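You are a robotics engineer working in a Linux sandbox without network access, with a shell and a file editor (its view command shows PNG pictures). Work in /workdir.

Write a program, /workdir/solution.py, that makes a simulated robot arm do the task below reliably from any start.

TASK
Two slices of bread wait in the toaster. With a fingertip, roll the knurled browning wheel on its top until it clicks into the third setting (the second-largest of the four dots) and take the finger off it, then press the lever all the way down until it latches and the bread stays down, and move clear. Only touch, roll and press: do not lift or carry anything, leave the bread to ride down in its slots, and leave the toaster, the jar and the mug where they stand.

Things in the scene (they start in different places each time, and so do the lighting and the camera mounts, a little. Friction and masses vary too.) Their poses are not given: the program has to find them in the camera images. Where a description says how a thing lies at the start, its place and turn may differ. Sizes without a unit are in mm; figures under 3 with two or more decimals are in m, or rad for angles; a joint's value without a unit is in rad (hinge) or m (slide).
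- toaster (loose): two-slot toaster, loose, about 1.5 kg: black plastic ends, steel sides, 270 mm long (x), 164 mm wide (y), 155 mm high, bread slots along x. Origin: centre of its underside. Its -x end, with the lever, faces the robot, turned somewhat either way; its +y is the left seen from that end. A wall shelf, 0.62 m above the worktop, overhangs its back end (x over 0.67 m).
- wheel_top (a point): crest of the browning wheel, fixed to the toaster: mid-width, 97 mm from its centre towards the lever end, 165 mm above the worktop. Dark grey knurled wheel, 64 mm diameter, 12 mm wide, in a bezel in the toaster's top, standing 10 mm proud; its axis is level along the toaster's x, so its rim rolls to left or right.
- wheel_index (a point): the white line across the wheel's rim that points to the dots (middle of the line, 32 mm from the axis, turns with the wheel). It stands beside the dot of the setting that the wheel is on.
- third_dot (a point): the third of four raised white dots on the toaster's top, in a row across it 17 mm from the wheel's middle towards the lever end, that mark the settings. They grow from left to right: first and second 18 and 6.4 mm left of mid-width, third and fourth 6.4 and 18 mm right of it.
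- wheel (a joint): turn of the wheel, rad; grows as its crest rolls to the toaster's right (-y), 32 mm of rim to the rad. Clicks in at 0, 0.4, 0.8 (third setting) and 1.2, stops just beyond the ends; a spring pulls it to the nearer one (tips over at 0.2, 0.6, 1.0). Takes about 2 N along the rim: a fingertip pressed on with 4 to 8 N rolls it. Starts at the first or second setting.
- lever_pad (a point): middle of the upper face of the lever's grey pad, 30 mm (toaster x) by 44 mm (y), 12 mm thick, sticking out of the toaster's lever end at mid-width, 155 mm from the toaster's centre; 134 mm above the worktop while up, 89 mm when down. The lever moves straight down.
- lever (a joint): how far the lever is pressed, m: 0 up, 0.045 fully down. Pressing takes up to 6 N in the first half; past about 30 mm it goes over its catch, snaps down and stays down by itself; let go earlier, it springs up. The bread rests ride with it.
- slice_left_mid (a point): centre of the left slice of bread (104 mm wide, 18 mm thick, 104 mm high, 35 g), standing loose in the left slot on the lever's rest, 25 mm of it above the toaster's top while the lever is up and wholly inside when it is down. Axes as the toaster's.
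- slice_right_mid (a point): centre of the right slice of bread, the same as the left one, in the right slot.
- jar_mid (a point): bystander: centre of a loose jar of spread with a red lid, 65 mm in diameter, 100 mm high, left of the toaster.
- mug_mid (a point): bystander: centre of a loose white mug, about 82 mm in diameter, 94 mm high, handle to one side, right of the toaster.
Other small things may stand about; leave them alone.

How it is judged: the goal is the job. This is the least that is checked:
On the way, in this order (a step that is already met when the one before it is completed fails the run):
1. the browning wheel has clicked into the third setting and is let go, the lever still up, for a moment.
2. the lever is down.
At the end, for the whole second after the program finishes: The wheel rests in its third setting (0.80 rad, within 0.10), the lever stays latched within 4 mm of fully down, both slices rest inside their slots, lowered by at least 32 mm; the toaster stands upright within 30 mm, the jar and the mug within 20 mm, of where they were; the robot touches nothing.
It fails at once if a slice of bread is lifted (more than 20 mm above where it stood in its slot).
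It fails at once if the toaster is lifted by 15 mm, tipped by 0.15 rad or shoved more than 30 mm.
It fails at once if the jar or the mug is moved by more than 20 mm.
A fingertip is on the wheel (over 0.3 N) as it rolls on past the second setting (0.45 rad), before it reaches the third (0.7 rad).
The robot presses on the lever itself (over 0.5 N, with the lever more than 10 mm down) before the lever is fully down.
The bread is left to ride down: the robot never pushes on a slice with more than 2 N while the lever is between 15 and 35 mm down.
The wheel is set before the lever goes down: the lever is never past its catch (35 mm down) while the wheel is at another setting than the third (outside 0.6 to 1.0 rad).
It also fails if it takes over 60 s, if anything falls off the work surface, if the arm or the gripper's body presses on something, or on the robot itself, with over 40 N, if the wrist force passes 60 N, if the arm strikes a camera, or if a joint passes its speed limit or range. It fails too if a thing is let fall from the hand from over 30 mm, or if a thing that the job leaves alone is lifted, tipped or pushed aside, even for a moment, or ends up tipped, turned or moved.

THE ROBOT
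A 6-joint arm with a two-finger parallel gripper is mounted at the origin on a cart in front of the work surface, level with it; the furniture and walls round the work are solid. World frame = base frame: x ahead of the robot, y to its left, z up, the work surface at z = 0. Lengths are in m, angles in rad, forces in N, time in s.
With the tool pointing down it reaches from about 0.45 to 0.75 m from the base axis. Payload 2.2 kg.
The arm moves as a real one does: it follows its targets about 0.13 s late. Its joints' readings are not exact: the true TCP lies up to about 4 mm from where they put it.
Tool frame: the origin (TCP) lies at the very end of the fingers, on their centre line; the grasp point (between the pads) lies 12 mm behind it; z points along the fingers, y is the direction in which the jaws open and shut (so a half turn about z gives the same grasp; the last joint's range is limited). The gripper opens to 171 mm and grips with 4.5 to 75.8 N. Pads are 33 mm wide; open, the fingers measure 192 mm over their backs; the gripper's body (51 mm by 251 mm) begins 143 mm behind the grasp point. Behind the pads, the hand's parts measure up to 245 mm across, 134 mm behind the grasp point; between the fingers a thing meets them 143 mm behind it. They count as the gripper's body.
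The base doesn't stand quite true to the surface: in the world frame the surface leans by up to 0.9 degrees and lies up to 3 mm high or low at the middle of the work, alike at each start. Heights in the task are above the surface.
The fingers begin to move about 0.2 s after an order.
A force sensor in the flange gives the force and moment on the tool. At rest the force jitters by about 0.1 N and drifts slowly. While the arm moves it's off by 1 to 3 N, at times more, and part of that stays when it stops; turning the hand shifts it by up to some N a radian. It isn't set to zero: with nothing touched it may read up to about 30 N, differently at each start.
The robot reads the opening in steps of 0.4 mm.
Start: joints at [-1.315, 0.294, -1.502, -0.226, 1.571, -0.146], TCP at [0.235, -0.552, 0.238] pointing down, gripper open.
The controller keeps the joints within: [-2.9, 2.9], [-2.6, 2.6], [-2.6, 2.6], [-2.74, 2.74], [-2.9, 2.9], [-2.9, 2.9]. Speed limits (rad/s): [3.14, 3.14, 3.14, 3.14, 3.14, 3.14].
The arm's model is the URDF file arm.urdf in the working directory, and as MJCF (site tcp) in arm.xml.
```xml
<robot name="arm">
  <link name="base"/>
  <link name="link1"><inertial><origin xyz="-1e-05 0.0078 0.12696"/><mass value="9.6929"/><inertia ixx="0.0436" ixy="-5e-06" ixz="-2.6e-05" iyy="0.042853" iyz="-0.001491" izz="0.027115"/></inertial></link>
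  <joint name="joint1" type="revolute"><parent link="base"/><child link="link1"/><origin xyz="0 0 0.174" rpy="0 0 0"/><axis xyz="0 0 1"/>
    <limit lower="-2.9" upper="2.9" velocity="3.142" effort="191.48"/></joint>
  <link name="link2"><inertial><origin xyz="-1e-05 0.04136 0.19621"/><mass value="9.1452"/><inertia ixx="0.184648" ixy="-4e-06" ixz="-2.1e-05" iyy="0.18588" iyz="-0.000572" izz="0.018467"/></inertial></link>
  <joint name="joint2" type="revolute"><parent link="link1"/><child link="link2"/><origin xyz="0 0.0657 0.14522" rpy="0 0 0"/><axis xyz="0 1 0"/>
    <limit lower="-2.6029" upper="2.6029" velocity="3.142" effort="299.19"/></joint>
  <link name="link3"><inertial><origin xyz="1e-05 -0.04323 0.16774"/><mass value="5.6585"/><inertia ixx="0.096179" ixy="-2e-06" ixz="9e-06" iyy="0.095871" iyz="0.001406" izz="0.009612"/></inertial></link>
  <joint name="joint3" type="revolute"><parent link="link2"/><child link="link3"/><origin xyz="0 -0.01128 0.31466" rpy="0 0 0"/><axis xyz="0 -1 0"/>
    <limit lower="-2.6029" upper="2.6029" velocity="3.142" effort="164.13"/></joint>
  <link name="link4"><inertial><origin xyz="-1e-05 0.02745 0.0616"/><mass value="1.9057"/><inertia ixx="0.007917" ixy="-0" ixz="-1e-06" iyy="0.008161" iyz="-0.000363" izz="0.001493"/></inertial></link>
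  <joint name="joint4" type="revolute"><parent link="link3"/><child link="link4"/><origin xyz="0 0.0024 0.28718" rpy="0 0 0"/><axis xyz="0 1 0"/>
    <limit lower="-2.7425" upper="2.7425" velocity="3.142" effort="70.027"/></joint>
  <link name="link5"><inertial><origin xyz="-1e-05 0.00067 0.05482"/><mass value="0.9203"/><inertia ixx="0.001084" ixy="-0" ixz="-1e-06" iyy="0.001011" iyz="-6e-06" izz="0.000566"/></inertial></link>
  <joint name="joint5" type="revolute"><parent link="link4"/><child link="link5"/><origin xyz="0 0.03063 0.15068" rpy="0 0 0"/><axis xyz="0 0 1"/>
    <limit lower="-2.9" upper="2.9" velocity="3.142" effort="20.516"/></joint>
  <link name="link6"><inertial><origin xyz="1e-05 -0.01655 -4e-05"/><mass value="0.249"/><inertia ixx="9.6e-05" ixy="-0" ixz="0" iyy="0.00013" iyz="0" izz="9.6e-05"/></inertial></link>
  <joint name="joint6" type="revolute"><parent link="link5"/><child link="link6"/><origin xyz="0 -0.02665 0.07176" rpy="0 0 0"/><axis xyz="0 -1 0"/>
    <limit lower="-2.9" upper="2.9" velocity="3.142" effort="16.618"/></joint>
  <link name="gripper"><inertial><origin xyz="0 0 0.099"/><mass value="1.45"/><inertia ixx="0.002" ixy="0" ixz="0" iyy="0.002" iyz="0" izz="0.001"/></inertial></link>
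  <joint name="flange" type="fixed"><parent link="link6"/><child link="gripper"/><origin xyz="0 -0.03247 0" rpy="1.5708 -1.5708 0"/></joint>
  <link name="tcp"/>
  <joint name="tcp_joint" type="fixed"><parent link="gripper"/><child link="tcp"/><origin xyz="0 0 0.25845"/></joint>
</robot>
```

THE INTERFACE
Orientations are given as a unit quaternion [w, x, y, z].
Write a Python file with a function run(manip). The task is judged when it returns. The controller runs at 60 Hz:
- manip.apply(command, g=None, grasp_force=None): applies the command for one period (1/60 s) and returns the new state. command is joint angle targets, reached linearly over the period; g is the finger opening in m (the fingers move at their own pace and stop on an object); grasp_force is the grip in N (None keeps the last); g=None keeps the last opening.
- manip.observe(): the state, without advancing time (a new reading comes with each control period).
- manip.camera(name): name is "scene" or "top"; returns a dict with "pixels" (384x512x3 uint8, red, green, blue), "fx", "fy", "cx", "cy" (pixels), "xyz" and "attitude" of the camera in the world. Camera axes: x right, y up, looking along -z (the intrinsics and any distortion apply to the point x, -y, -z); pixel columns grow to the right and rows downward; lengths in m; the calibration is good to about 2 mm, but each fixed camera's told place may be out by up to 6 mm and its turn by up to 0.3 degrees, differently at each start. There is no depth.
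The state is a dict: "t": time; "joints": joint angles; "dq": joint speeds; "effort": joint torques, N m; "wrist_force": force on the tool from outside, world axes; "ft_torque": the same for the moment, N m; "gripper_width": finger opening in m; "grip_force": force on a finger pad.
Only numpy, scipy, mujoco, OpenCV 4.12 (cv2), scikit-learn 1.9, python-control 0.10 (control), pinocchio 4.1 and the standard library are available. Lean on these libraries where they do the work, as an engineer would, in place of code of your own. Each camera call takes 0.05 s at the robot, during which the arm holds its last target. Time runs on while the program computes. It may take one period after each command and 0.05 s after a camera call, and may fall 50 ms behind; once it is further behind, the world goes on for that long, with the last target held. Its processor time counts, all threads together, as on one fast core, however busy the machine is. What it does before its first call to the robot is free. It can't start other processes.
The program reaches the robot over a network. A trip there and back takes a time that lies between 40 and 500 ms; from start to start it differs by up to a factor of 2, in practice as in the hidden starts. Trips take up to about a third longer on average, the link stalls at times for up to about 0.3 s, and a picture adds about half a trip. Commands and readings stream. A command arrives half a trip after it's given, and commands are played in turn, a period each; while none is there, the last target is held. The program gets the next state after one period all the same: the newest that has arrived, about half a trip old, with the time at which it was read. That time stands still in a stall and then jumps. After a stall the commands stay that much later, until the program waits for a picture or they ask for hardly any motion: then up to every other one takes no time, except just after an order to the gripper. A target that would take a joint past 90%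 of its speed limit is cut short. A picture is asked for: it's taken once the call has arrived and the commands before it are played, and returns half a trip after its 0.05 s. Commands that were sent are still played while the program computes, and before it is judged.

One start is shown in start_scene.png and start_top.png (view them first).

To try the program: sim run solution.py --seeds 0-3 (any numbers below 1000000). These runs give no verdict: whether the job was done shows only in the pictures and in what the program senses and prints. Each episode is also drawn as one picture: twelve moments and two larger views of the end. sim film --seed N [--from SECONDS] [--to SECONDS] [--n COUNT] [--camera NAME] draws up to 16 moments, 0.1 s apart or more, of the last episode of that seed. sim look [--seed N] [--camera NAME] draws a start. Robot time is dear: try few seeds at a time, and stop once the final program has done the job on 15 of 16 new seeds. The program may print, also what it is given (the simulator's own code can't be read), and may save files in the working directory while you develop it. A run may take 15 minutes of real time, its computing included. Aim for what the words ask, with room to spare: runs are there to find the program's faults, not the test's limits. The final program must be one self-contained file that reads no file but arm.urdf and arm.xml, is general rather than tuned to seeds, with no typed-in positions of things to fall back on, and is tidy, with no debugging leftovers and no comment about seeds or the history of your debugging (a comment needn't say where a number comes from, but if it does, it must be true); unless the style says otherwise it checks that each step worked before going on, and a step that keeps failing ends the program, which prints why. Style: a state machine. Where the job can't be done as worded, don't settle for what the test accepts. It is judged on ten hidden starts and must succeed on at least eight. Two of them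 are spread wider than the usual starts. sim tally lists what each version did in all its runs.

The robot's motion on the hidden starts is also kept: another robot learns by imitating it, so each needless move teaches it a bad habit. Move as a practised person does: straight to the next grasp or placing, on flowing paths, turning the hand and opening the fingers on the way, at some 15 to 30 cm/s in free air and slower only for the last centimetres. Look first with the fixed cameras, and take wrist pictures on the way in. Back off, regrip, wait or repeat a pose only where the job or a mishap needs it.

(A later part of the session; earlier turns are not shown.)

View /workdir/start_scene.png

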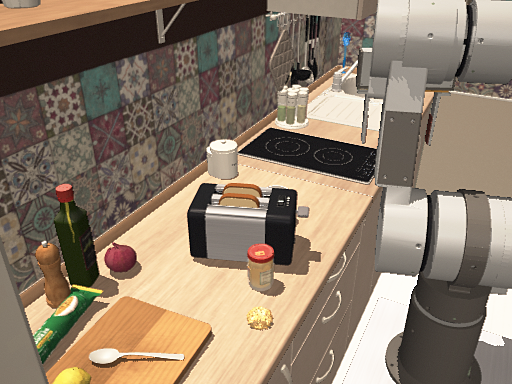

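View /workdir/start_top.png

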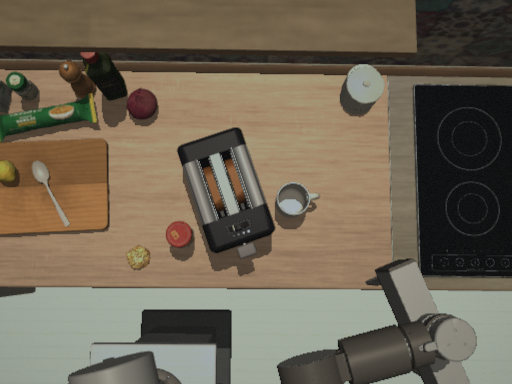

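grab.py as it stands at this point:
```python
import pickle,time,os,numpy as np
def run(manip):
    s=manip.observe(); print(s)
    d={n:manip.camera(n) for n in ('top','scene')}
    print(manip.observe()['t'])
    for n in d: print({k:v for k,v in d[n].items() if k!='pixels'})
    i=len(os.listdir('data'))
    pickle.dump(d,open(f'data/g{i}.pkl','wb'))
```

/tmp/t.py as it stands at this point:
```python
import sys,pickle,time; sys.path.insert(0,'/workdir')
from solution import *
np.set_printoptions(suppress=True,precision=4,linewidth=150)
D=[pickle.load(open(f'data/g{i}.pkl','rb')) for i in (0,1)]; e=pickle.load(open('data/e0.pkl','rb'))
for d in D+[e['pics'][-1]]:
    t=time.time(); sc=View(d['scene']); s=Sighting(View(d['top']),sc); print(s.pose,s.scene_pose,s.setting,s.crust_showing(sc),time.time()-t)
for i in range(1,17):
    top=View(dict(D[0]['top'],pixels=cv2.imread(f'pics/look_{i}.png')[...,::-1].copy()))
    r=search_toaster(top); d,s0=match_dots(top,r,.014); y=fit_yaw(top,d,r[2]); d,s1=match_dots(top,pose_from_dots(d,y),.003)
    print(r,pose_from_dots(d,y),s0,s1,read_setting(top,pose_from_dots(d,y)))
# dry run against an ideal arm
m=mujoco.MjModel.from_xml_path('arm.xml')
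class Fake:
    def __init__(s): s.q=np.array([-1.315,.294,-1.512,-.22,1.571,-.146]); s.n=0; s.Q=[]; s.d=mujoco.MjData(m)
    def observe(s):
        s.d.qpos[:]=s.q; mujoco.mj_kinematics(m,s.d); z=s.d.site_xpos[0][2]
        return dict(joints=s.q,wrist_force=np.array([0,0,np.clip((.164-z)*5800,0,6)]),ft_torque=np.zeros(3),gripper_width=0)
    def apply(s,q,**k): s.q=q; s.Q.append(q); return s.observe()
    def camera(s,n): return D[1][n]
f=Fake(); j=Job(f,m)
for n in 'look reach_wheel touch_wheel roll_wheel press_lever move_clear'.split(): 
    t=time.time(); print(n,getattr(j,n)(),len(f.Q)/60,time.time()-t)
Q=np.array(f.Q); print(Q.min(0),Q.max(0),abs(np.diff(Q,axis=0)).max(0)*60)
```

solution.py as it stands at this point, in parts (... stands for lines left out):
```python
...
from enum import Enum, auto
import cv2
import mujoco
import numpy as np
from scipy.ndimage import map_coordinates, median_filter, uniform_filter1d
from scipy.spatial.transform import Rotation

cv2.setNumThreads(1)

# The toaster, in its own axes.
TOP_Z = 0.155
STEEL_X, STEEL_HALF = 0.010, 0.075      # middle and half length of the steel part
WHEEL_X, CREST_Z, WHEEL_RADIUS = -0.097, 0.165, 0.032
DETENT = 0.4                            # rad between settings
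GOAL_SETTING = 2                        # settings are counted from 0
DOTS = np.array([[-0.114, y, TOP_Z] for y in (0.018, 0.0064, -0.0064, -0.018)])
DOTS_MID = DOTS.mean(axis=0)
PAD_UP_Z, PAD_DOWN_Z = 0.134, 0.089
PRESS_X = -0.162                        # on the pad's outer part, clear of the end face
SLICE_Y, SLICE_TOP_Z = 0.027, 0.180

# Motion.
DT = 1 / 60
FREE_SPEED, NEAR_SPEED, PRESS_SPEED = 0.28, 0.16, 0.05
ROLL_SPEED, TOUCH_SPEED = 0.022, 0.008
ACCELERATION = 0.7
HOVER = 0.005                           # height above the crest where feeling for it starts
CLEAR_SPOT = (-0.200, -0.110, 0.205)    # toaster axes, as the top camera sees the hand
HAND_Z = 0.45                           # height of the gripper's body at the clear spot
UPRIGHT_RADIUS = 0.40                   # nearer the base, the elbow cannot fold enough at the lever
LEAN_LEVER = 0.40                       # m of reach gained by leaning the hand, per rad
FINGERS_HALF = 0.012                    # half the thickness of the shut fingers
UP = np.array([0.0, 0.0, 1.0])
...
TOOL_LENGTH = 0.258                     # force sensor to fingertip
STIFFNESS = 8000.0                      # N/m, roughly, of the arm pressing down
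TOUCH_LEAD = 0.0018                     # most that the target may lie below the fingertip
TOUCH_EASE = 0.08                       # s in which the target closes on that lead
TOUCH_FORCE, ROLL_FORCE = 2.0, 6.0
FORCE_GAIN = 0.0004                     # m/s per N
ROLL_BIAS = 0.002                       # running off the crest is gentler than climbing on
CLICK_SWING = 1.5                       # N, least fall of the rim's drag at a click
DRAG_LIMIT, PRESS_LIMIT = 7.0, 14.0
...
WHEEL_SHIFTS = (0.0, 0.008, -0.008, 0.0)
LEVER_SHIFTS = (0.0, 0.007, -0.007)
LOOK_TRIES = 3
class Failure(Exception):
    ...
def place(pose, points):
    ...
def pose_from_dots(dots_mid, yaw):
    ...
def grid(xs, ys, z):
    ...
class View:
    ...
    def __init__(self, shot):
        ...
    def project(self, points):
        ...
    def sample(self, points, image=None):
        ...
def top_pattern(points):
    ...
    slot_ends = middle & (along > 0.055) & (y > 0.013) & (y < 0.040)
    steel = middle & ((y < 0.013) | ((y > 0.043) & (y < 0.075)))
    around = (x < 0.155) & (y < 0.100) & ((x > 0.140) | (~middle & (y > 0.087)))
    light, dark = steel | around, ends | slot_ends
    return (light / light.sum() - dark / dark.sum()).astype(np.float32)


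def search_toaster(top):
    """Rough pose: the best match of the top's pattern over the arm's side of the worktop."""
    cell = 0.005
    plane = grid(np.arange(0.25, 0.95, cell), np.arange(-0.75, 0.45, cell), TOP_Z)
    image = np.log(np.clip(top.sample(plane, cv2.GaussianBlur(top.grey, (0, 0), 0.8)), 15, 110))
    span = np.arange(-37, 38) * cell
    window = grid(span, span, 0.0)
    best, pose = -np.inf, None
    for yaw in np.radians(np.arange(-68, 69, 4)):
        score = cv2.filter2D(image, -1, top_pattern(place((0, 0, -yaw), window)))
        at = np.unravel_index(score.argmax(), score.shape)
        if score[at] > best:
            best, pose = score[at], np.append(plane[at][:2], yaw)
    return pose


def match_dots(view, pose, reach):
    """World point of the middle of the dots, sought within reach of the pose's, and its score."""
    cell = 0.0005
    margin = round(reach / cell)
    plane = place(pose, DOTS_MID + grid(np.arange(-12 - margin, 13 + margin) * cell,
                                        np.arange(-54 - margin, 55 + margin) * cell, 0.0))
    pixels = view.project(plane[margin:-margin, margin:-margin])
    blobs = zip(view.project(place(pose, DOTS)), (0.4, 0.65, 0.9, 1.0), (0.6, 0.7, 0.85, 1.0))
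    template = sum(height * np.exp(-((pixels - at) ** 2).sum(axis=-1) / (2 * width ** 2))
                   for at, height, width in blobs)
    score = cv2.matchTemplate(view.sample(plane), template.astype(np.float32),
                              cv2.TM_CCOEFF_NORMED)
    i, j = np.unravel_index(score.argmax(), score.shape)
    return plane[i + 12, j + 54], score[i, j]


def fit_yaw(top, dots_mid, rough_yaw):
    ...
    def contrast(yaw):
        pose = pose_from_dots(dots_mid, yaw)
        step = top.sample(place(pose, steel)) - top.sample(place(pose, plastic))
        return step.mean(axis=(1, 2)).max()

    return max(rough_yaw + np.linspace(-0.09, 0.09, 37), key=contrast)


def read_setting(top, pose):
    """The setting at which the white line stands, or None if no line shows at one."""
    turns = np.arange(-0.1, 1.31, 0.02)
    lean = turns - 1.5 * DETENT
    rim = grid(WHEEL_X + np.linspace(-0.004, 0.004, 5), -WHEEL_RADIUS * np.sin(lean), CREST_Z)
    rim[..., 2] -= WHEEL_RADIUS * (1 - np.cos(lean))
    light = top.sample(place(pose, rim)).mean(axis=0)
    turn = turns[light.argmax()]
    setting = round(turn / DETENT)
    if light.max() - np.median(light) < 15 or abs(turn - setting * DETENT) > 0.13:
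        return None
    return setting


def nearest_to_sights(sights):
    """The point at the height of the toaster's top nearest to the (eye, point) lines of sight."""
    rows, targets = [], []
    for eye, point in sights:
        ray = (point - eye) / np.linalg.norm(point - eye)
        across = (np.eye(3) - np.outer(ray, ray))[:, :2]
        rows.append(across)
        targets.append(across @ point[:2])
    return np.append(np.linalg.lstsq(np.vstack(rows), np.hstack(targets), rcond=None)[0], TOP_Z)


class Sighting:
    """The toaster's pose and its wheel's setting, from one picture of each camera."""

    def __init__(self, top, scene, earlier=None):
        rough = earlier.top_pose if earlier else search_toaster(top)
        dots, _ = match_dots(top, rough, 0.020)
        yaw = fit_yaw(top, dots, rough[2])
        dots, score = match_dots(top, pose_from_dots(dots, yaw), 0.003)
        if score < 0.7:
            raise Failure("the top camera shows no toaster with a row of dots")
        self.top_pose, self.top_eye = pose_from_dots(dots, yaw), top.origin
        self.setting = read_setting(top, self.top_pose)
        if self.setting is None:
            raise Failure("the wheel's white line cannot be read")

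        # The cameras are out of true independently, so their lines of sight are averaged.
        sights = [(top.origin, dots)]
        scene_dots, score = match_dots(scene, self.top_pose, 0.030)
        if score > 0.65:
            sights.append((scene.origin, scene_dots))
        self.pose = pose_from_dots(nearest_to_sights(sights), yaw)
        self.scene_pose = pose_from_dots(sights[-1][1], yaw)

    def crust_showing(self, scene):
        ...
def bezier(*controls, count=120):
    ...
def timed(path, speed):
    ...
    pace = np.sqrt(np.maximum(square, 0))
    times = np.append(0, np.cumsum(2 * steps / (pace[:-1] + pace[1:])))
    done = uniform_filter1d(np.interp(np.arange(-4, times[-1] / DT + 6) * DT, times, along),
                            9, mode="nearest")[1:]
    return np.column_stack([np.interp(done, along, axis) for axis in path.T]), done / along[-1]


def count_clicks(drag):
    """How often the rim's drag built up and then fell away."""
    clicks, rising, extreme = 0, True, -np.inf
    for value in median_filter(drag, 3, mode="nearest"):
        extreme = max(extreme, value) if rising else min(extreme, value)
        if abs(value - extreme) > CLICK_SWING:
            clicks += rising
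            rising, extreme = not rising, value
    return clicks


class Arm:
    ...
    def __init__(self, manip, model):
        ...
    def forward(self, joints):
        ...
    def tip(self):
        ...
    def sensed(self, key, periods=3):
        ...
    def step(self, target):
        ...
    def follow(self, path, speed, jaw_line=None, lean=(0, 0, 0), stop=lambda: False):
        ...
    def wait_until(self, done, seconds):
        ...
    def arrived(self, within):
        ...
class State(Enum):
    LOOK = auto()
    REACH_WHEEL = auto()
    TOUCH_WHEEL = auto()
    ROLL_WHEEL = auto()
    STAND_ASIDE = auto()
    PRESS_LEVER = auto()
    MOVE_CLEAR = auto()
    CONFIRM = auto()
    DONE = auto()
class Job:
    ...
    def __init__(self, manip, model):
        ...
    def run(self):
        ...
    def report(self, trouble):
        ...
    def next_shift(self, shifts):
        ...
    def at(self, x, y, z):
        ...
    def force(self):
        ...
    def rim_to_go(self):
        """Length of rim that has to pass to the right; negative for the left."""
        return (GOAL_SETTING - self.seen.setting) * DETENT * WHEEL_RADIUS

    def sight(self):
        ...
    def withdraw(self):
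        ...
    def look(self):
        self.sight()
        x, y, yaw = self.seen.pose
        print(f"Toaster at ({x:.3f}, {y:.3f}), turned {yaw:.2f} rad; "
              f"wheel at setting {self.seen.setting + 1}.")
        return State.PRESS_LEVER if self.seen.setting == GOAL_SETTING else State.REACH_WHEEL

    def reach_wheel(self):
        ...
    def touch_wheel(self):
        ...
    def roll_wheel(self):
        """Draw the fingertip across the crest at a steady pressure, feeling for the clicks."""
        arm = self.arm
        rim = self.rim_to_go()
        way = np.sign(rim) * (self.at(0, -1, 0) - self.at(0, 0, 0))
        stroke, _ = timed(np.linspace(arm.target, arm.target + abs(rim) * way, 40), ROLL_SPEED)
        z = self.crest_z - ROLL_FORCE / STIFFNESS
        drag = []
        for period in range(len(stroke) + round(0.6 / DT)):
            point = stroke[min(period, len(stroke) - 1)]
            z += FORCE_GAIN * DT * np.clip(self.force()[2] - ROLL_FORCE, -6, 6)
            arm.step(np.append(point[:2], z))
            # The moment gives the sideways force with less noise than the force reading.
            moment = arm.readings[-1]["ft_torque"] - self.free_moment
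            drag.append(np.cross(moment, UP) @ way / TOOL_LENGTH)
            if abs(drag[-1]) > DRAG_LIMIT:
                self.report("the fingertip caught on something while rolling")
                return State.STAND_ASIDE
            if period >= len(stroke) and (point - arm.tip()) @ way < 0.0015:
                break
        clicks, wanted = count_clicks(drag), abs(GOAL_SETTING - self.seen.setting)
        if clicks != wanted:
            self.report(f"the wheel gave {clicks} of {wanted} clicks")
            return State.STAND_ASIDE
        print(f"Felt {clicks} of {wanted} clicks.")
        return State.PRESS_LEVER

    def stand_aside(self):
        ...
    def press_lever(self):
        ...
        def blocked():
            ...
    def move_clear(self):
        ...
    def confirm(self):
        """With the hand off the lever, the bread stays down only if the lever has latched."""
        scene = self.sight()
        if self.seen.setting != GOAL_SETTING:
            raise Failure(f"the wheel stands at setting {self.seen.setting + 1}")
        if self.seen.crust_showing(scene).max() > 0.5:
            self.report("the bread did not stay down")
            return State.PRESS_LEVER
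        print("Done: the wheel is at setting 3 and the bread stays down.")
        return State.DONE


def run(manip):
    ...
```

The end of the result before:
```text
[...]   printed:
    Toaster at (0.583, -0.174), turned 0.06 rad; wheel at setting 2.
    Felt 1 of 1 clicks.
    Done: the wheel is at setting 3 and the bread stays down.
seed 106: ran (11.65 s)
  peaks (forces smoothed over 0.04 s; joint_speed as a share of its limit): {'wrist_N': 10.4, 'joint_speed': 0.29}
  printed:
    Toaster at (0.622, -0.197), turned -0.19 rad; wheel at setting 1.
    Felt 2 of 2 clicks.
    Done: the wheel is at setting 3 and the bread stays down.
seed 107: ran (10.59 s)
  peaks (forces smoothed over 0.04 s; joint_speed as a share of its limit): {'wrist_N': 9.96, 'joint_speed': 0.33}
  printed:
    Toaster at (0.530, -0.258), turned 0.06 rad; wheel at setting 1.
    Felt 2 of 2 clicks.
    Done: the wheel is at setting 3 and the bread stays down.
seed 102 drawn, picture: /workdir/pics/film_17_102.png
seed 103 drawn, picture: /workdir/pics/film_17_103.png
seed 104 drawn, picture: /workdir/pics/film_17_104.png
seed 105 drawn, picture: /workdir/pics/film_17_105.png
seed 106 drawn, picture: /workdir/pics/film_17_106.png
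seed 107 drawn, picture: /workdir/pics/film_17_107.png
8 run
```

```bash
cd /workdir; sim run grab.py --seeds 100 >/dev/null; sim run grab.py --seeds 101 > /dev/null; ls data; cat > /tmp/t2.py <<'E'
import sys,pickle,glob; sys.path.insert(0,'/workdir')
from solution import *
fs=sorted(glob.glob('data/g*.pkl'),key=lambda f:int(f[6:-4]))[-2:]; out=[]
for f in fs:
    d=pickle.load(open(f,'rb')); top=View(d['top'])
    r=search_toaster(top); p,s0=match_dots(top,r,.02); y=fit_yaw(top,p,r[2]); p,s1=match_dots(top,pose_from_dots(p,y),.003); print(r,pose_from_dots(p,y),s0,s1)
    crop=top.rgb; u=top.project(place(r,[-.1,0,.155])).astype(int)-32
    out.append(np.hstack([d['top']['pixels'],d['scene']['pixels'],cv2.resize(d['top']['pixels'][u[1]:u[1]+64,u[0]:u[0]+64],None,fx=6,fy=6,interpolation=cv2.INTER_NEAREST)])[...,::-1])
cv2.imwrite('/tmp/m.png',np.vstack(out))
E
python /tmp/t2.py
```

View /tmp/m.png

```text
e0.pkl
g0.pkl
g1.pkl
g10.pkl
g9.pkl
r0.pkl
r1.pkl
r2.pkl
r3.pkl
r4.pkl
r5.pkl
[ 0.25  -0.725  0.   ] [ 0.23885753 -0.74319763 -0.05      ] 0.3353367 0.32757035
[ 0.605      -0.11        0.48869219] [ 0.61108949 -0.11080543  0.48369219] 0.96767575 0.9677692
```

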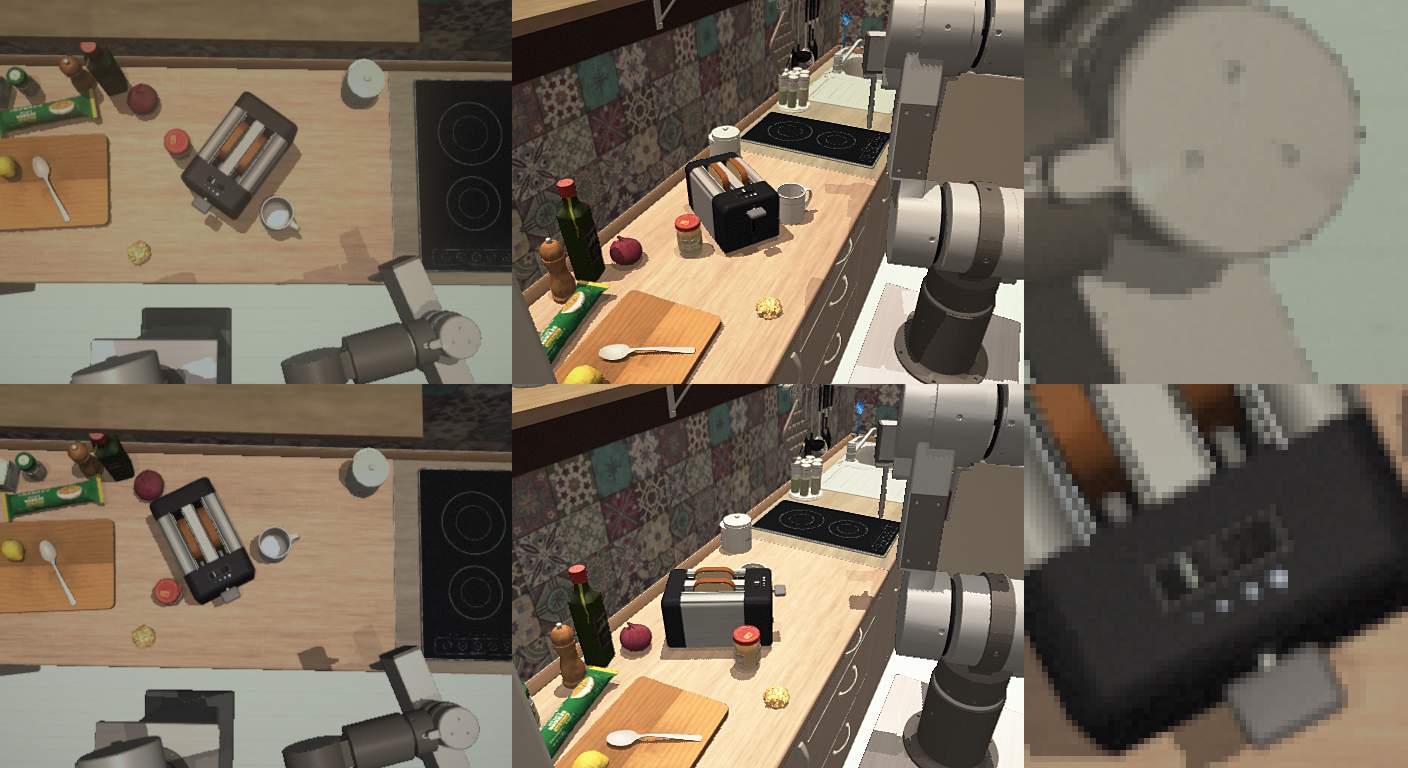

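```bash
cd /workdir; cat > /tmp/t3.py <<'E'
import sys,pickle,glob; sys.path.insert(0,'/workdir')
from solution import *
np.set_printoptions(suppress=True,precision=0,linewidth=170)
d=pickle.load(open('data/g10.pkl','rb')); top=View(d['top']); sc=View(d['scene'])
r=search_toaster(top); p,s0=match_dots(top,r,.02); y=fit_yaw(top,p,r[2]); p,s1=match_dots(top,pose_from_dots(p,y),.003); pose=pose_from_dots(p,y)
turns = np.arange(-0.1, 1.31, 0.02); lean=turns-.6
rim = grid(WHEEL_X + np.linspace(-0.004, 0.004, 5), -WHEEL_RADIUS * np.sin(lean), CREST_Z); rim[..., 2] -= WHEEL_RADIUS * (1 - np.cos(lean))
l=top.sample(place(pose, rim)).mean(0); print(l,turns[l.argmax()].round(2).item())
ps=pose_from_dots(match_dots(sc,pose,.03)[0],y); l=sc.sample(place(ps, rim)).mean(0); print(l,turns[l.argmax()].item())
G=grid(np.arange(-.07,-.13,-.0001),np.arange(.04,-.04,-.0001),.155)
cv2.imwrite('/tmp/m.png',np.hstack([top.sample(place(pose,G))*1.8,sc.sample(place(ps,G))]))
E
python /tmp/t3.py
```

View /tmp/m.png

```text
[ 31.  31.  31.  32.  32.  33.  35.  39.  46.  57.  69.  83.  96. 107. 115. 119. 116. 102.  86.  68.  54.  46.  41.  41.  41.  42.  42.  44.  45.  47.  49.  51.  52.
  53.  53.  53.  52.  51.  49.  47.  45.  42.  41.  40.  39.  39.  39.  39.  38.  37.  36.  35.  36.  37.  38.  38.  37.  36.  36.  35.  34.  33.  32.  32.  31.  31.
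  32.  32.  32.  32.  32.] 0.2
[ 60.  60.  59.  59.  58.  55.  51.  48.  45.  90. 136. 181. 226. 234. 214. 194. 174. 155. 135. 116.  97.  78.  60.  54.  50.  46.  42.  38.  35.  37.  39.  40.  42.
  43.  45.  45.  45.  45.  45.  45.  45.  46.  46.  46.  46.  46.  46.  46.  47.  47.  47.  47.  47.  47.  47.  47.  48.  48.  47.  47.  47.  47.  47.  47.  47.  47.
  47.  47.  47.  47.  48.] 0.16000000000000006
[ WARN:0@0.377] global loadsave.cpp:1063 imwrite_ Unsupported depth image for selected encoder is fallbacked to CV_8U.
```

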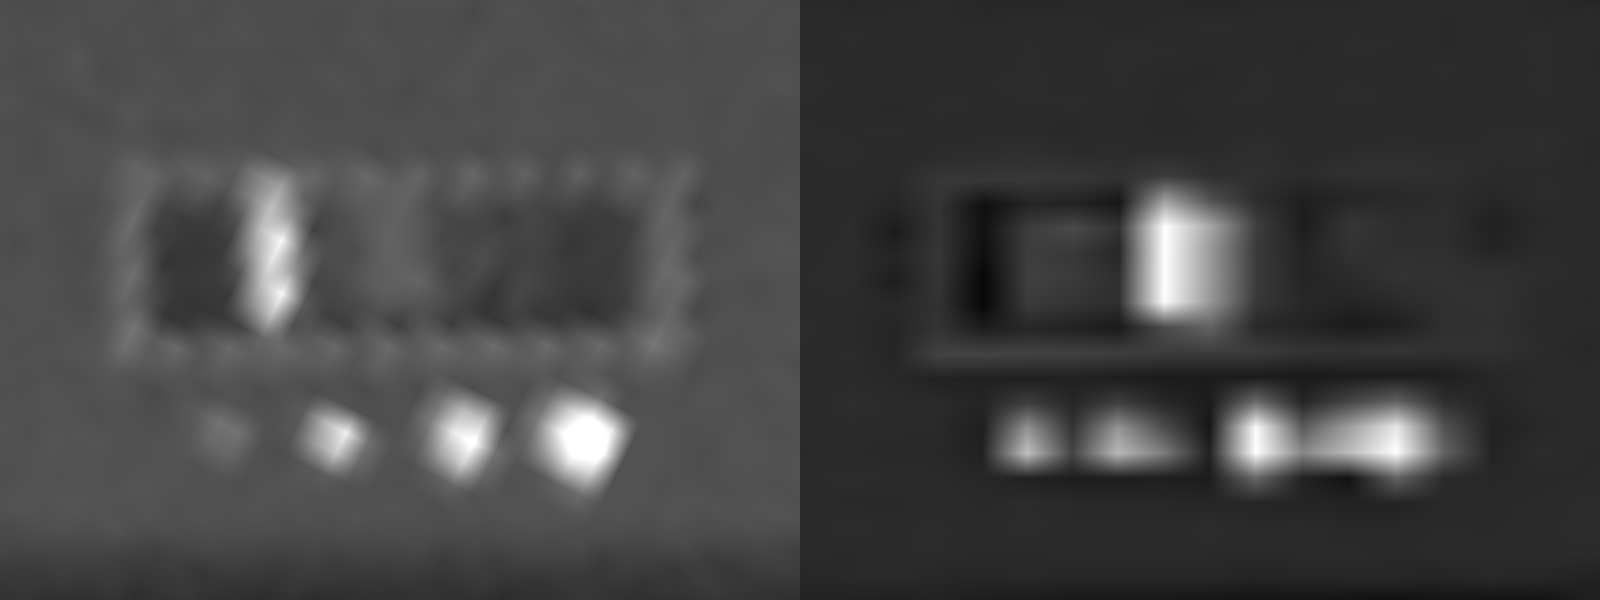

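```bash
cd /workdir; python - <<'E'
s=open('solution.py').read()
def R(a,b):
    global s
    assert s.count(a)==1,a
    s=s.replace(a,b)
def B(a,b,new):
    global s
    i=s.index(a); j=s.index(b,i); s=s[:i]+new+s[j:]
R("""DETENT = 0.4                            # rad between settings
GOAL_SETTING = 2                        # settings are counted from 0
""","""TIPPING_TURNS = np.array([0.2, 0.6, 1.0])   # rad; the wheel clicks over at each
UPRIGHT_TURN = 0.6                      # the white line is then on the crest
GOAL_TURN, GOAL_SLACK = 0.8, 0.1
""")
B("def search_toaster","def match_dots",'''def search_toaster(top):
    """Rough pose: of the best matches of the top's pattern, the one that shows the dots best."""
    cell, half = 0.005, 37
    plane = grid(np.arange(0.15, 1.05, cell), np.arange(-0.85, 0.50, cell), TOP_Z)
    image = np.log(np.clip(top.sample(plane, cv2.GaussianBlur(top.grey, (0, 0), 0.8)), 15, 110))
    span = np.arange(-half, half + 1) * cell
    window = grid(span, span, 0.0)
    yaws = np.radians(np.arange(-68, 69, 4))
    scores = np.array([cv2.matchTemplate(image, top_pattern(place((0, 0, -yaw), window)),
                                         cv2.TM_CCOEFF_NORMED) for yaw in yaws])
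    poses = []
    for _ in range(4):
        k, i, j = np.unravel_index(scores.argmax(), scores.shape)
        poses.append(np.append(plane[i + half, j + half, :2], yaws[k]))
        scores[:, max(i - 8, 0):i + 9, max(j - 8, 0):j + 9] = -1
    return max(poses, key=lambda pose: match_dots(top, pose, 0.014)[1])


''')
B("def read_setting","def nearest_to_sights",'''def read_turn(top, pose):
    """The wheel's turn in rad, from where its white line stands; None if no line shows."""
    turns = np.arange(-0.1, 1.31, 0.01)
    angle = turns - UPRIGHT_TURN
    rim = grid(WHEEL_X + np.linspace(-0.004, 0.004, 5), -WHEEL_RADIUS * np.sin(angle), CREST_Z)
    rim[..., 2] -= WHEEL_RADIUS * (1 - np.cos(angle))
    light = uniform_filter1d(top.sample(place(pose, rim)).mean(axis=0), 7)
    return turns[light.argmax()] if light.max() - np.median(light) > 12 else None


''')
R("its wheel's setting, from","its wheel's turn, from")
R("""        self.setting = read_setting(top, self.top_pose)
        if self.setting is None:
            raise Failure("the wheel's white line cannot be read")
""","""        self.turn = read_turn(top, self.top_pose)
        if self.turn is None:
            raise Failure("the wheel's white line cannot be read")
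        self.wheel_set = abs(self.turn - GOAL_TURN) < GOAL_SLACK
""")
B("def count_clicks","class Arm",'''def find_clicks(drag):
    """Indices at which the rim's drag, having built up, has fallen away."""
    clicks, rising, extreme = [], True, -np.inf
    for index, value in enumerate(median_filter(drag, 3, mode="nearest")):
        extreme = max(extreme, value) if rising else min(extreme, value)
        if abs(value - extreme) > CLICK_SWING:
            if rising:
                clicks.append(index)
            rising, extreme = not rising, value
    return clicks


def clicked_in(start_turn, click_travels):
    """Whether clicks felt after these lengths of rim fit a roll from start_turn to the goal."""
    sense = np.sign(GOAL_TURN - start_turn)
    before_goal = TIPPING_TURNS[sense * (GOAL_TURN - TIPPING_TURNS) > 0]
    due = sense * (before_goal - start_turn)
    # A tipping point close to the start may or may not be felt.
    if not max(np.sum(due > 0.1), 1) <= len(click_travels) <= np.sum(due > -0.1):
        return False
    return -0.1 < click_travels[-1] / WHEEL_RADIUS - due.max() < 0.2


''')
R("(GOAL_SETTING - self.seen.setting) * DETENT * WHEEL_RADIUS","(GOAL_TURN - self.seen.turn) * WHEEL_RADIUS")
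R("""f"wheel at setting {self.seen.setting + 1}.")
        return State.PRESS_LEVER if self.seen.setting == GOAL_SETTING else""","""f"wheel at {self.seen.turn:.2f} rad.")
        return State.PRESS_LEVER if self.seen.wheel_set else""")
R("        drag = []\n","        drag, travel = [], []\n")
R("            if abs(drag[-1]) > DRAG_LIMIT:","            travel.append((arm.tip() - stroke[0]) @ way)\n            if abs(drag[-1]) > DRAG_LIMIT:")
R("(point - arm.tip()) @ way < 0.0015","travel[-1] > abs(rim) - 0.0015")
B("        clicks, wanted =","        return State.PRESS_LEVER",'''        clicks = [travel[index] for index in find_clicks(drag)]
        print(f"Clicks felt after {[round(1000 * click) for click in clicks]} mm of rim.")
        if not clicked_in(self.seen.turn, clicks):
            self.report("the clicks do not show that the wheel is at the third setting")
            return State.STAND_ASIDE
''')
R("""        if self.seen.setting != GOAL_SETTING:
            raise Failure(f"the wheel stands at setting {self.seen.setting + 1}")""","""        if not self.seen.wheel_set:
            raise Failure(f"the wheel stands at {self.seen.turn:.2f} rad")""")
R("""print("Done: the wheel is at setting 3 and the bread stays down.")""","""print(f"Done: the wheel rests at {self.seen.turn:.2f} rad and the bread stays down.")""")
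open('solution.py','w').write(s)
E
seq 200 279 | xargs -P1 -I{} sh -c 'p=$(sim look --seed {} --camera top | sed "s/picture: //"); cp $p data/top_{}.png'
cat > /tmp/t4.py <<'E'
import sys,pickle,glob,time; sys.path.insert(0,'/workdir')
from solution import *
np.set_printoptions(suppress=True,precision=3,linewidth=170)
c0=pickle.load(open('data/g0.pkl','rb'))['top']
L=[(f,pickle.load(open(f,'rb'))['top']) for f in sorted(glob.glob('data/g*.pkl'))]
L+=[(f,dict(c0,pixels=cv2.imread(f)[...,::-1].copy())) for f in sorted(glob.glob('data/top_*'))+[f'pics/look_{i}.png' for i in range(1,17)]]
out=[]
for f,c in L:
    t=time.time(); top=View(c); r=search_toaster(top); p,s0=match_dots(top,r,.02); y=fit_yaw(top,p,r[2]); p,s1=match_dots(top,pose_from_dots(p,y),.003); pose=pose_from_dots(p,y)
    print(f[5:],pose,(pose-r),'%.2f'%s1,'%.2f'%(read_turn(top,pose) or -9),'r=%.2f'%np.hypot(*place(pose,[PRESS_X,0,0])[:2]),'%.2f'%(time.time()-t))
    out.append(top.sample(place(pose,grid(np.arange(-.055,-.18,-.001),np.arange(.06,-.06,-.001),.155)))*1.6)
cv2.imwrite('/tmp/m.png',np.clip(np.vstack([np.hstack(out[k*14:k*14+14]) for k in range(7)]),0,255).astype(np.uint8))
E
python /tmp/t4.py
```

View /tmp/m.png

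```text
g0.pkl [ 0.644 -0.268  0.08 ] [0.004 0.002 0.01 ] 0.97 -0.00 r=0.56 0.05
g1.pkl [ 0.543 -0.193  0.494] [0.003 0.002 0.005] 0.97 0.41 r=0.48 0.05
g10.pkl [ 0.611 -0.111  0.484] [ 0.006  0.004 -0.005] 0.97 0.20 r=0.50 0.05
g9.pkl [ 0.606 -0.221 -0.618] [ 0.006 -0.001  0.01 ] 0.96 0.42 r=0.49 0.05
top_200.png [ 0.626 -0.203 -0.105] [ 0.006  0.002 -0.035] 0.96 -0.01 r=0.50 0.04
top_201.png [ 0.573 -0.151  0.364] [0.008 0.004 0.015] 0.96 0.43 r=0.47 0.04
top_202.png [ 0.626 -0.209  0.   ] [0.006 0.001 0.07 ] 0.96 0.02 r=0.51 0.05
top_203.png [ 0.589 -0.231 -0.434] [ 0.004 -0.001 -0.015] 0.95 0.42 r=0.47 0.05
top_204.png [ 0.663 -0.128  0.04 ] [ 0.008  0.002 -0.03 ] 0.97 -0.00 r=0.52 0.05
top_205.png [ 0.711 -0.123 -0.01 ] [ 0.006  0.002 -0.08 ] 0.97 0.01 r=0.56 0.05
top_206.png [ 0.6   -0.126  0.309] [0.005 0.004 0.03 ] 0.96 0.42 r=0.48 0.05
top_207.png [ 0.6   -0.197  0.399] [ 0.005  0.003 -0.02 ] 0.96 0.01 r=0.52 0.04
top_208.png [ 0.582 -0.094  0.414] [ 0.007  0.001 -0.005] 0.95 0.03 r=0.46 0.04
top_209.png [ 0.65  -0.124  0.17 ] [0.01  0.001 0.03 ] 0.98 0.02 r=0.51 0.04
top_210.png [ 0.563 -0.041  0.499] [0.008 0.004 0.01 ] 0.97 0.40 r=0.44 0.04
top_211.png [ 0.626 -0.278  0.214] [ 0.006 -0.003  0.005] 0.96 0.04 r=0.56 0.04
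top_212.png [ 0.566 -0.318  0.184] [ 0.006  0.002 -0.025] 0.95 0.02 r=0.54 0.04
top_213.png [ 0.67  -0.192 -0.289] [ 0.005 -0.002 -0.01 ] 0.96 0.03 r=0.54 0.04
top_214.png [ 0.589 -0.313  0.264] [ 0.004 -0.003 -0.015] 0.97 0.40 r=0.56 0.04
top_215.png [ 0.639 -0.242 -0.01 ] [ 0.009 -0.002  0.06 ] 0.96 0.40 r=0.53 0.04
top_216.png [ 0.641 -0.256 -0.354] [ 0.006 -0.001 -0.005] 0.96 0.04 r=0.53 0.04
top_217.png [ 0.609 -0.217  0.11 ] [ 0.004 -0.002 -0.03 ] 0.96 0.42 r=0.51 0.04
top_218.png [ 0.584 -0.26  -0.229] [ 0.004  0.    -0.02 ] 0.96 0.02 r=0.48 0.04
top_219.png [ 0.63  -0.259  0.454] [ 0.005  0.001 -0.035] 0.96 0.40 r=0.59 0.04
top_220.png [ 0.586 -0.194  0.204] [ 0.006  0.001 -0.005] 0.97 0.02 r=0.48 0.04
top_221.png [ 0.57  -0.264  0.16 ] [0.005 0.001 0.02 ] 0.97 0.42 r=0.50 0.04
top_222.png [ 0.531 -0.077  0.668] [ 0.006  0.003 -0.03 ] 0.96 0.40 r=0.44 0.04
top_223.png [ 0.546 -0.229 -0.424] [ 0.006  0.001 -0.005] 0.96 0.41 r=0.43 0.04
top_224.png [ 0.589 -0.138 -0.404] [0.004 0.002 0.015] 0.96 0.42 r=0.45 0.04
top_225.png [ 0.581 -0.186  0.135] [ 0.006 -0.001 -0.005] 0.98 0.41 r=0.47 0.04
top_226.png [ 0.655 -0.255 -0.204] [0.005 0.    0.005] 0.96 0.03 r=0.54 0.04
top_227.png [ 0.491 -0.24  -0.015] [ 0.001 -0.     0.055] 0.97 0.41 r=0.41 0.04
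top_228.png [ 0.606 -0.229  0.055] [ 0.006  0.001 -0.015] 0.96 0.40 r=0.50 0.04
top_229.png [ 0.613 -0.103 -0.07 ] [0.003 0.002 0.   ] 0.96 0.43 r=0.46 0.04
top_230.png [ 0.581 -0.2    0.055] [ 0.006 -0.    -0.015] 0.97 0.03 r=0.47 0.04
top_231.png [ 0.572 -0.092  0.249] [ 0.007  0.003 -0.03 ] 0.96 0.41 r=0.44 0.04
top_232.png [ 0.625 -0.201  0.125] [ 0.005  0.004 -0.015] 0.97 0.04 r=0.51 0.04
top_233.png [ 0.632 -0.278  0.035] [ 0.002  0.002 -0.035] 0.97 0.03 r=0.55 0.04
top_234.png [ 0.673 -0.188  0.02 ] [ 0.008  0.002 -0.05 ] 0.92 0.41 r=0.55 0.04
top_235.png [ 0.546 -0.317 -0.349] [ 0.006 -0.002  0.   ] 0.96 0.42 r=0.47 0.04
top_236.png [ 0.661 -0.125  0.015] [ 0.011  0.005 -0.055] 0.97 0.03 r=0.51 0.04
top_237.png [ 0.659 -0.188  0.294] [0.009 0.002 0.015] 0.97 0.01 r=0.56 0.04
top_238.png [ 0.587 -0.174 -0.384] [ 0.002  0.001 -0.035] 0.97 -0.00 r=0.45 0.04
top_239.png [ 0.566 -0.269 -0.424] [ 0.006 -0.004 -0.005] 0.96 0.02 r=0.46 0.04
top_240.png [ 0.549 -0.304  0.155] [ 0.004 -0.004  0.015] 0.97 0.40 r=0.51 0.04
top_241.png [ 0.634 -0.134  0.035] [ 0.004  0.001 -0.035] 0.96 0.39 r=0.49 0.04
top_242.png [ 0.64  -0.088 -0.05 ] [0.01  0.007 0.02 ] 0.96 0.41 r=0.48 0.04
top_243.png [ 0.577 -0.169  0.075] [0.007 0.001 0.005] 0.96 0.01 r=0.45 0.05
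top_244.png [ 0.595 -0.237 -0.075] [ 0.01  -0.002 -0.005] 0.95 0.01 r=0.49 0.04
top_245.png [ 0.602 -0.111 -0.469] [ 0.007 -0.001  0.02 ] 0.96 0.03 r=0.46 0.05
top_246.png [ 0.495 -0.33  -0.469] [0.   0.   0.02] 0.96 -0.00 r=0.43 0.04
top_247.png [ 0.627 -0.16   0.269] [ 0.007  0.    -0.01 ] 0.96 0.40 r=0.51 0.05
top_248.png [ 0.626 -0.126  0.544] [ 0.006  0.004 -0.015] 0.97 0.41 r=0.53 0.04
top_249.png [ 0.632 -0.132 -0.584] [ 0.007  0.003 -0.025] 0.96 0.04 r=0.50 0.04
top_250.png [ 0.621 -0.259  0.065] [ 0.001  0.001 -0.005] 0.97 0.01 r=0.53 0.04
top_251.png [ 0.633 -0.126 -0.349] [ 0.003 -0.001  0.   ] 0.96 0.41 r=0.49 0.04
top_252.png [ 0.547 -0.302 -0.434] [ 0.002 -0.002 -0.015] 0.97 0.01 r=0.46 0.04
top_253.png [ 0.553 -0.107  0.474] [ 0.003  0.003 -0.015] 0.96 0.02 r=0.45 0.04
top_254.png [ 0.592 -0.282 -0.474] [ 0.002 -0.002  0.015] 0.97 0.40 r=0.49 0.04
top_255.png [ 0.652 -0.171  0.459] [ 0.007  0.004 -0.03 ] 0.97 0.41 r=0.56 0.04
top_256.png [ 0.554 -0.202 -0.618] [-0.001 -0.002  0.01 ] 0.97 -0.01 r=0.44 0.04
top_257.png [ 0.65  -0.17   0.399] [ 0.01   0.005 -0.02 ] 0.96 0.03 r=0.55 0.04
top_258.png [ 0.683 -0.148 -0.13 ] [0.003 0.002 0.01 ] 0.97 0.02 r=0.54 0.04
top_259.png [ 0.543 -0.321 -0.444] [ 0.003 -0.001 -0.025] 0.97 0.02 r=0.47 0.04
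top_260.png [ 0.602 -0.129 -0.055] [0.007 0.001 0.015] 0.97 -0.00 r=0.46 0.04
top_261.png [ 0.562 -0.093  0.219] [0.002 0.002 0.01 ] 0.97 0.40 r=0.42 0.04
top_262.png [ 0.564 -0.169 -0.   ] [ 0.004  0.001 -0.07 ] 0.96 0.42 r=0.44 0.04
top_263.png [ 0.643 -0.173  0.449] [0.008 0.002 0.03 ] 0.96 0.02 r=0.55 0.04
top_264.png [ 0.626 -0.182 -0.399] [ 0.006 -0.002  0.02 ] 0.97 0.02 r=0.49 0.04
top_265.png [ 0.582 -0.247 -0.045] [ 0.007 -0.002  0.025] 0.96 0.41 r=0.48 0.04
top_266.png [ 0.57  -0.131  0.199] [ 0.005  0.004 -0.01 ] 0.96 0.04 r=0.44 0.04
top_267.png [ 0.65  -0.246 -0.359] [ 0.005 -0.001 -0.01 ] 0.96 0.02 r=0.53 0.04
top_268.png [ 0.697 -0.175 -0.304] [ 0.007  0.    -0.025] 0.96 0.05 r=0.56 0.04
top_269.png [ 0.622 -0.259 -0.065] [0.007 0.001 0.005] 0.97 0.40 r=0.52 0.04
top_270.png [ 0.643 -0.246 -0.494] [ 0.008 -0.001 -0.005] 0.97 0.02 r=0.53 0.04
top_271.png [ 0.535 -0.202 -0.299] [ 0.005  0.003 -0.02 ] 0.97 0.41 r=0.41 0.04
top_272.png [ 0.528 -0.232 -0.244] [ 0.003 -0.002  0.035] 0.97 0.01 r=0.42 0.04
top_273.png [ 0.567 -0.159  0.045] [ 0.002  0.001 -0.025] 0.97 -0.00 r=0.44 0.04
top_274.png [ 0.523 -0.34   0.135] [ 0.003  0.    -0.005] 0.96 0.42 r=0.51 0.04
top_275.png [ 0.541 -0.244 -0.369] [ 0.006  0.001 -0.02 ] 0.96 0.03 r=0.43 0.04
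top_276.png [ 0.652 -0.243  0.304] [0.007 0.002 0.025] 0.97 0.41 r=0.58 0.04
top_277.png [ 0.601 -0.339 -0.738] [ 0.006 -0.004 -0.04 ] 0.97 0.02 r=0.53 0.04
top_278.png [ 0.567 -0.274 -0.304] [ 0.007  0.001 -0.025] 0.97 0.41 r=0.47 0.04
top_279.png [ 0.63  -0.208 -0.504] [ 0.005  0.002 -0.015] 0.97 0.42 r=0.51 0.04
look_1.png [ 0.622 -0.194  0.11 ] [ 0.007  0.001 -0.03 ] 0.97 0.03 r=0.51 0.04
look_2.png [ 0.582 -0.336  0.035] [ 0.007 -0.001 -0.035] 0.97 0.02 r=0.54 0.04
look_3.png [ 0.621 -0.174 -0.229] [ 0.006  0.001 -0.02 ] 0.97 0.41 r=0.48 0.04
look_4.png [ 0.622 -0.203 -0.359] [ 0.007 -0.003 -0.01 ] 0.96 0.43 r=0.49 0.04
look_5.png [ 0.657 -0.255 -0.204] [0.007 0.    0.005] 0.97 0.42 r=0.55 0.04
look_6.png [ 0.644 -0.158 -0.628] [0.004 0.002 0.   ] 0.95 -0.00 r=0.52 0.04
look_7.png [ 0.58  -0.064  0.199] [ 0.005  0.001 -0.01 ] 0.96 0.42 r=0.43 0.04
look_8.png [ 0.664 -0.141 -0.01 ] [0.009 0.004 0.06 ] 0.96 0.03 r=0.52 0.04
look_9.png [ 0.655 -0.261 -0.409] [ 0.005 -0.001  0.01 ] 0.97 0.04 r=0.54 0.04
look_10.png [ 0.552 -0.17  -0.484] [0.002 0.    0.005] 0.96 0.40 r=0.42 0.04
look_11.png [ 0.637 -0.124 -0.374] [ 0.007  0.001 -0.025] 0.96 0.42 r=0.49 0.04
look_12.png [ 0.671 -0.119 -0.459] [ 0.001  0.001 -0.04 ] 0.98 0.01 r=0.53 0.04
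look_13.png [ 0.536 -0.133  0.449] [0.001 0.002 0.03 ] 0.97 -0.00 r=0.44 0.04
look_14.png [ 0.655 -0.19  -0.1  ] [ 0.005 -0.     0.04 ] 0.96 -0.00 r=0.52 0.04
look_15.png [ 0.546 -0.231  0.025] [ 0.006 -0.001 -0.045] 0.97 0.41 r=0.45 0.04
look_16.png [ 0.579 -0.28   0.145] [-0.001 -0.     0.005] 0.97 -0.00 r=0.52 0.04
```

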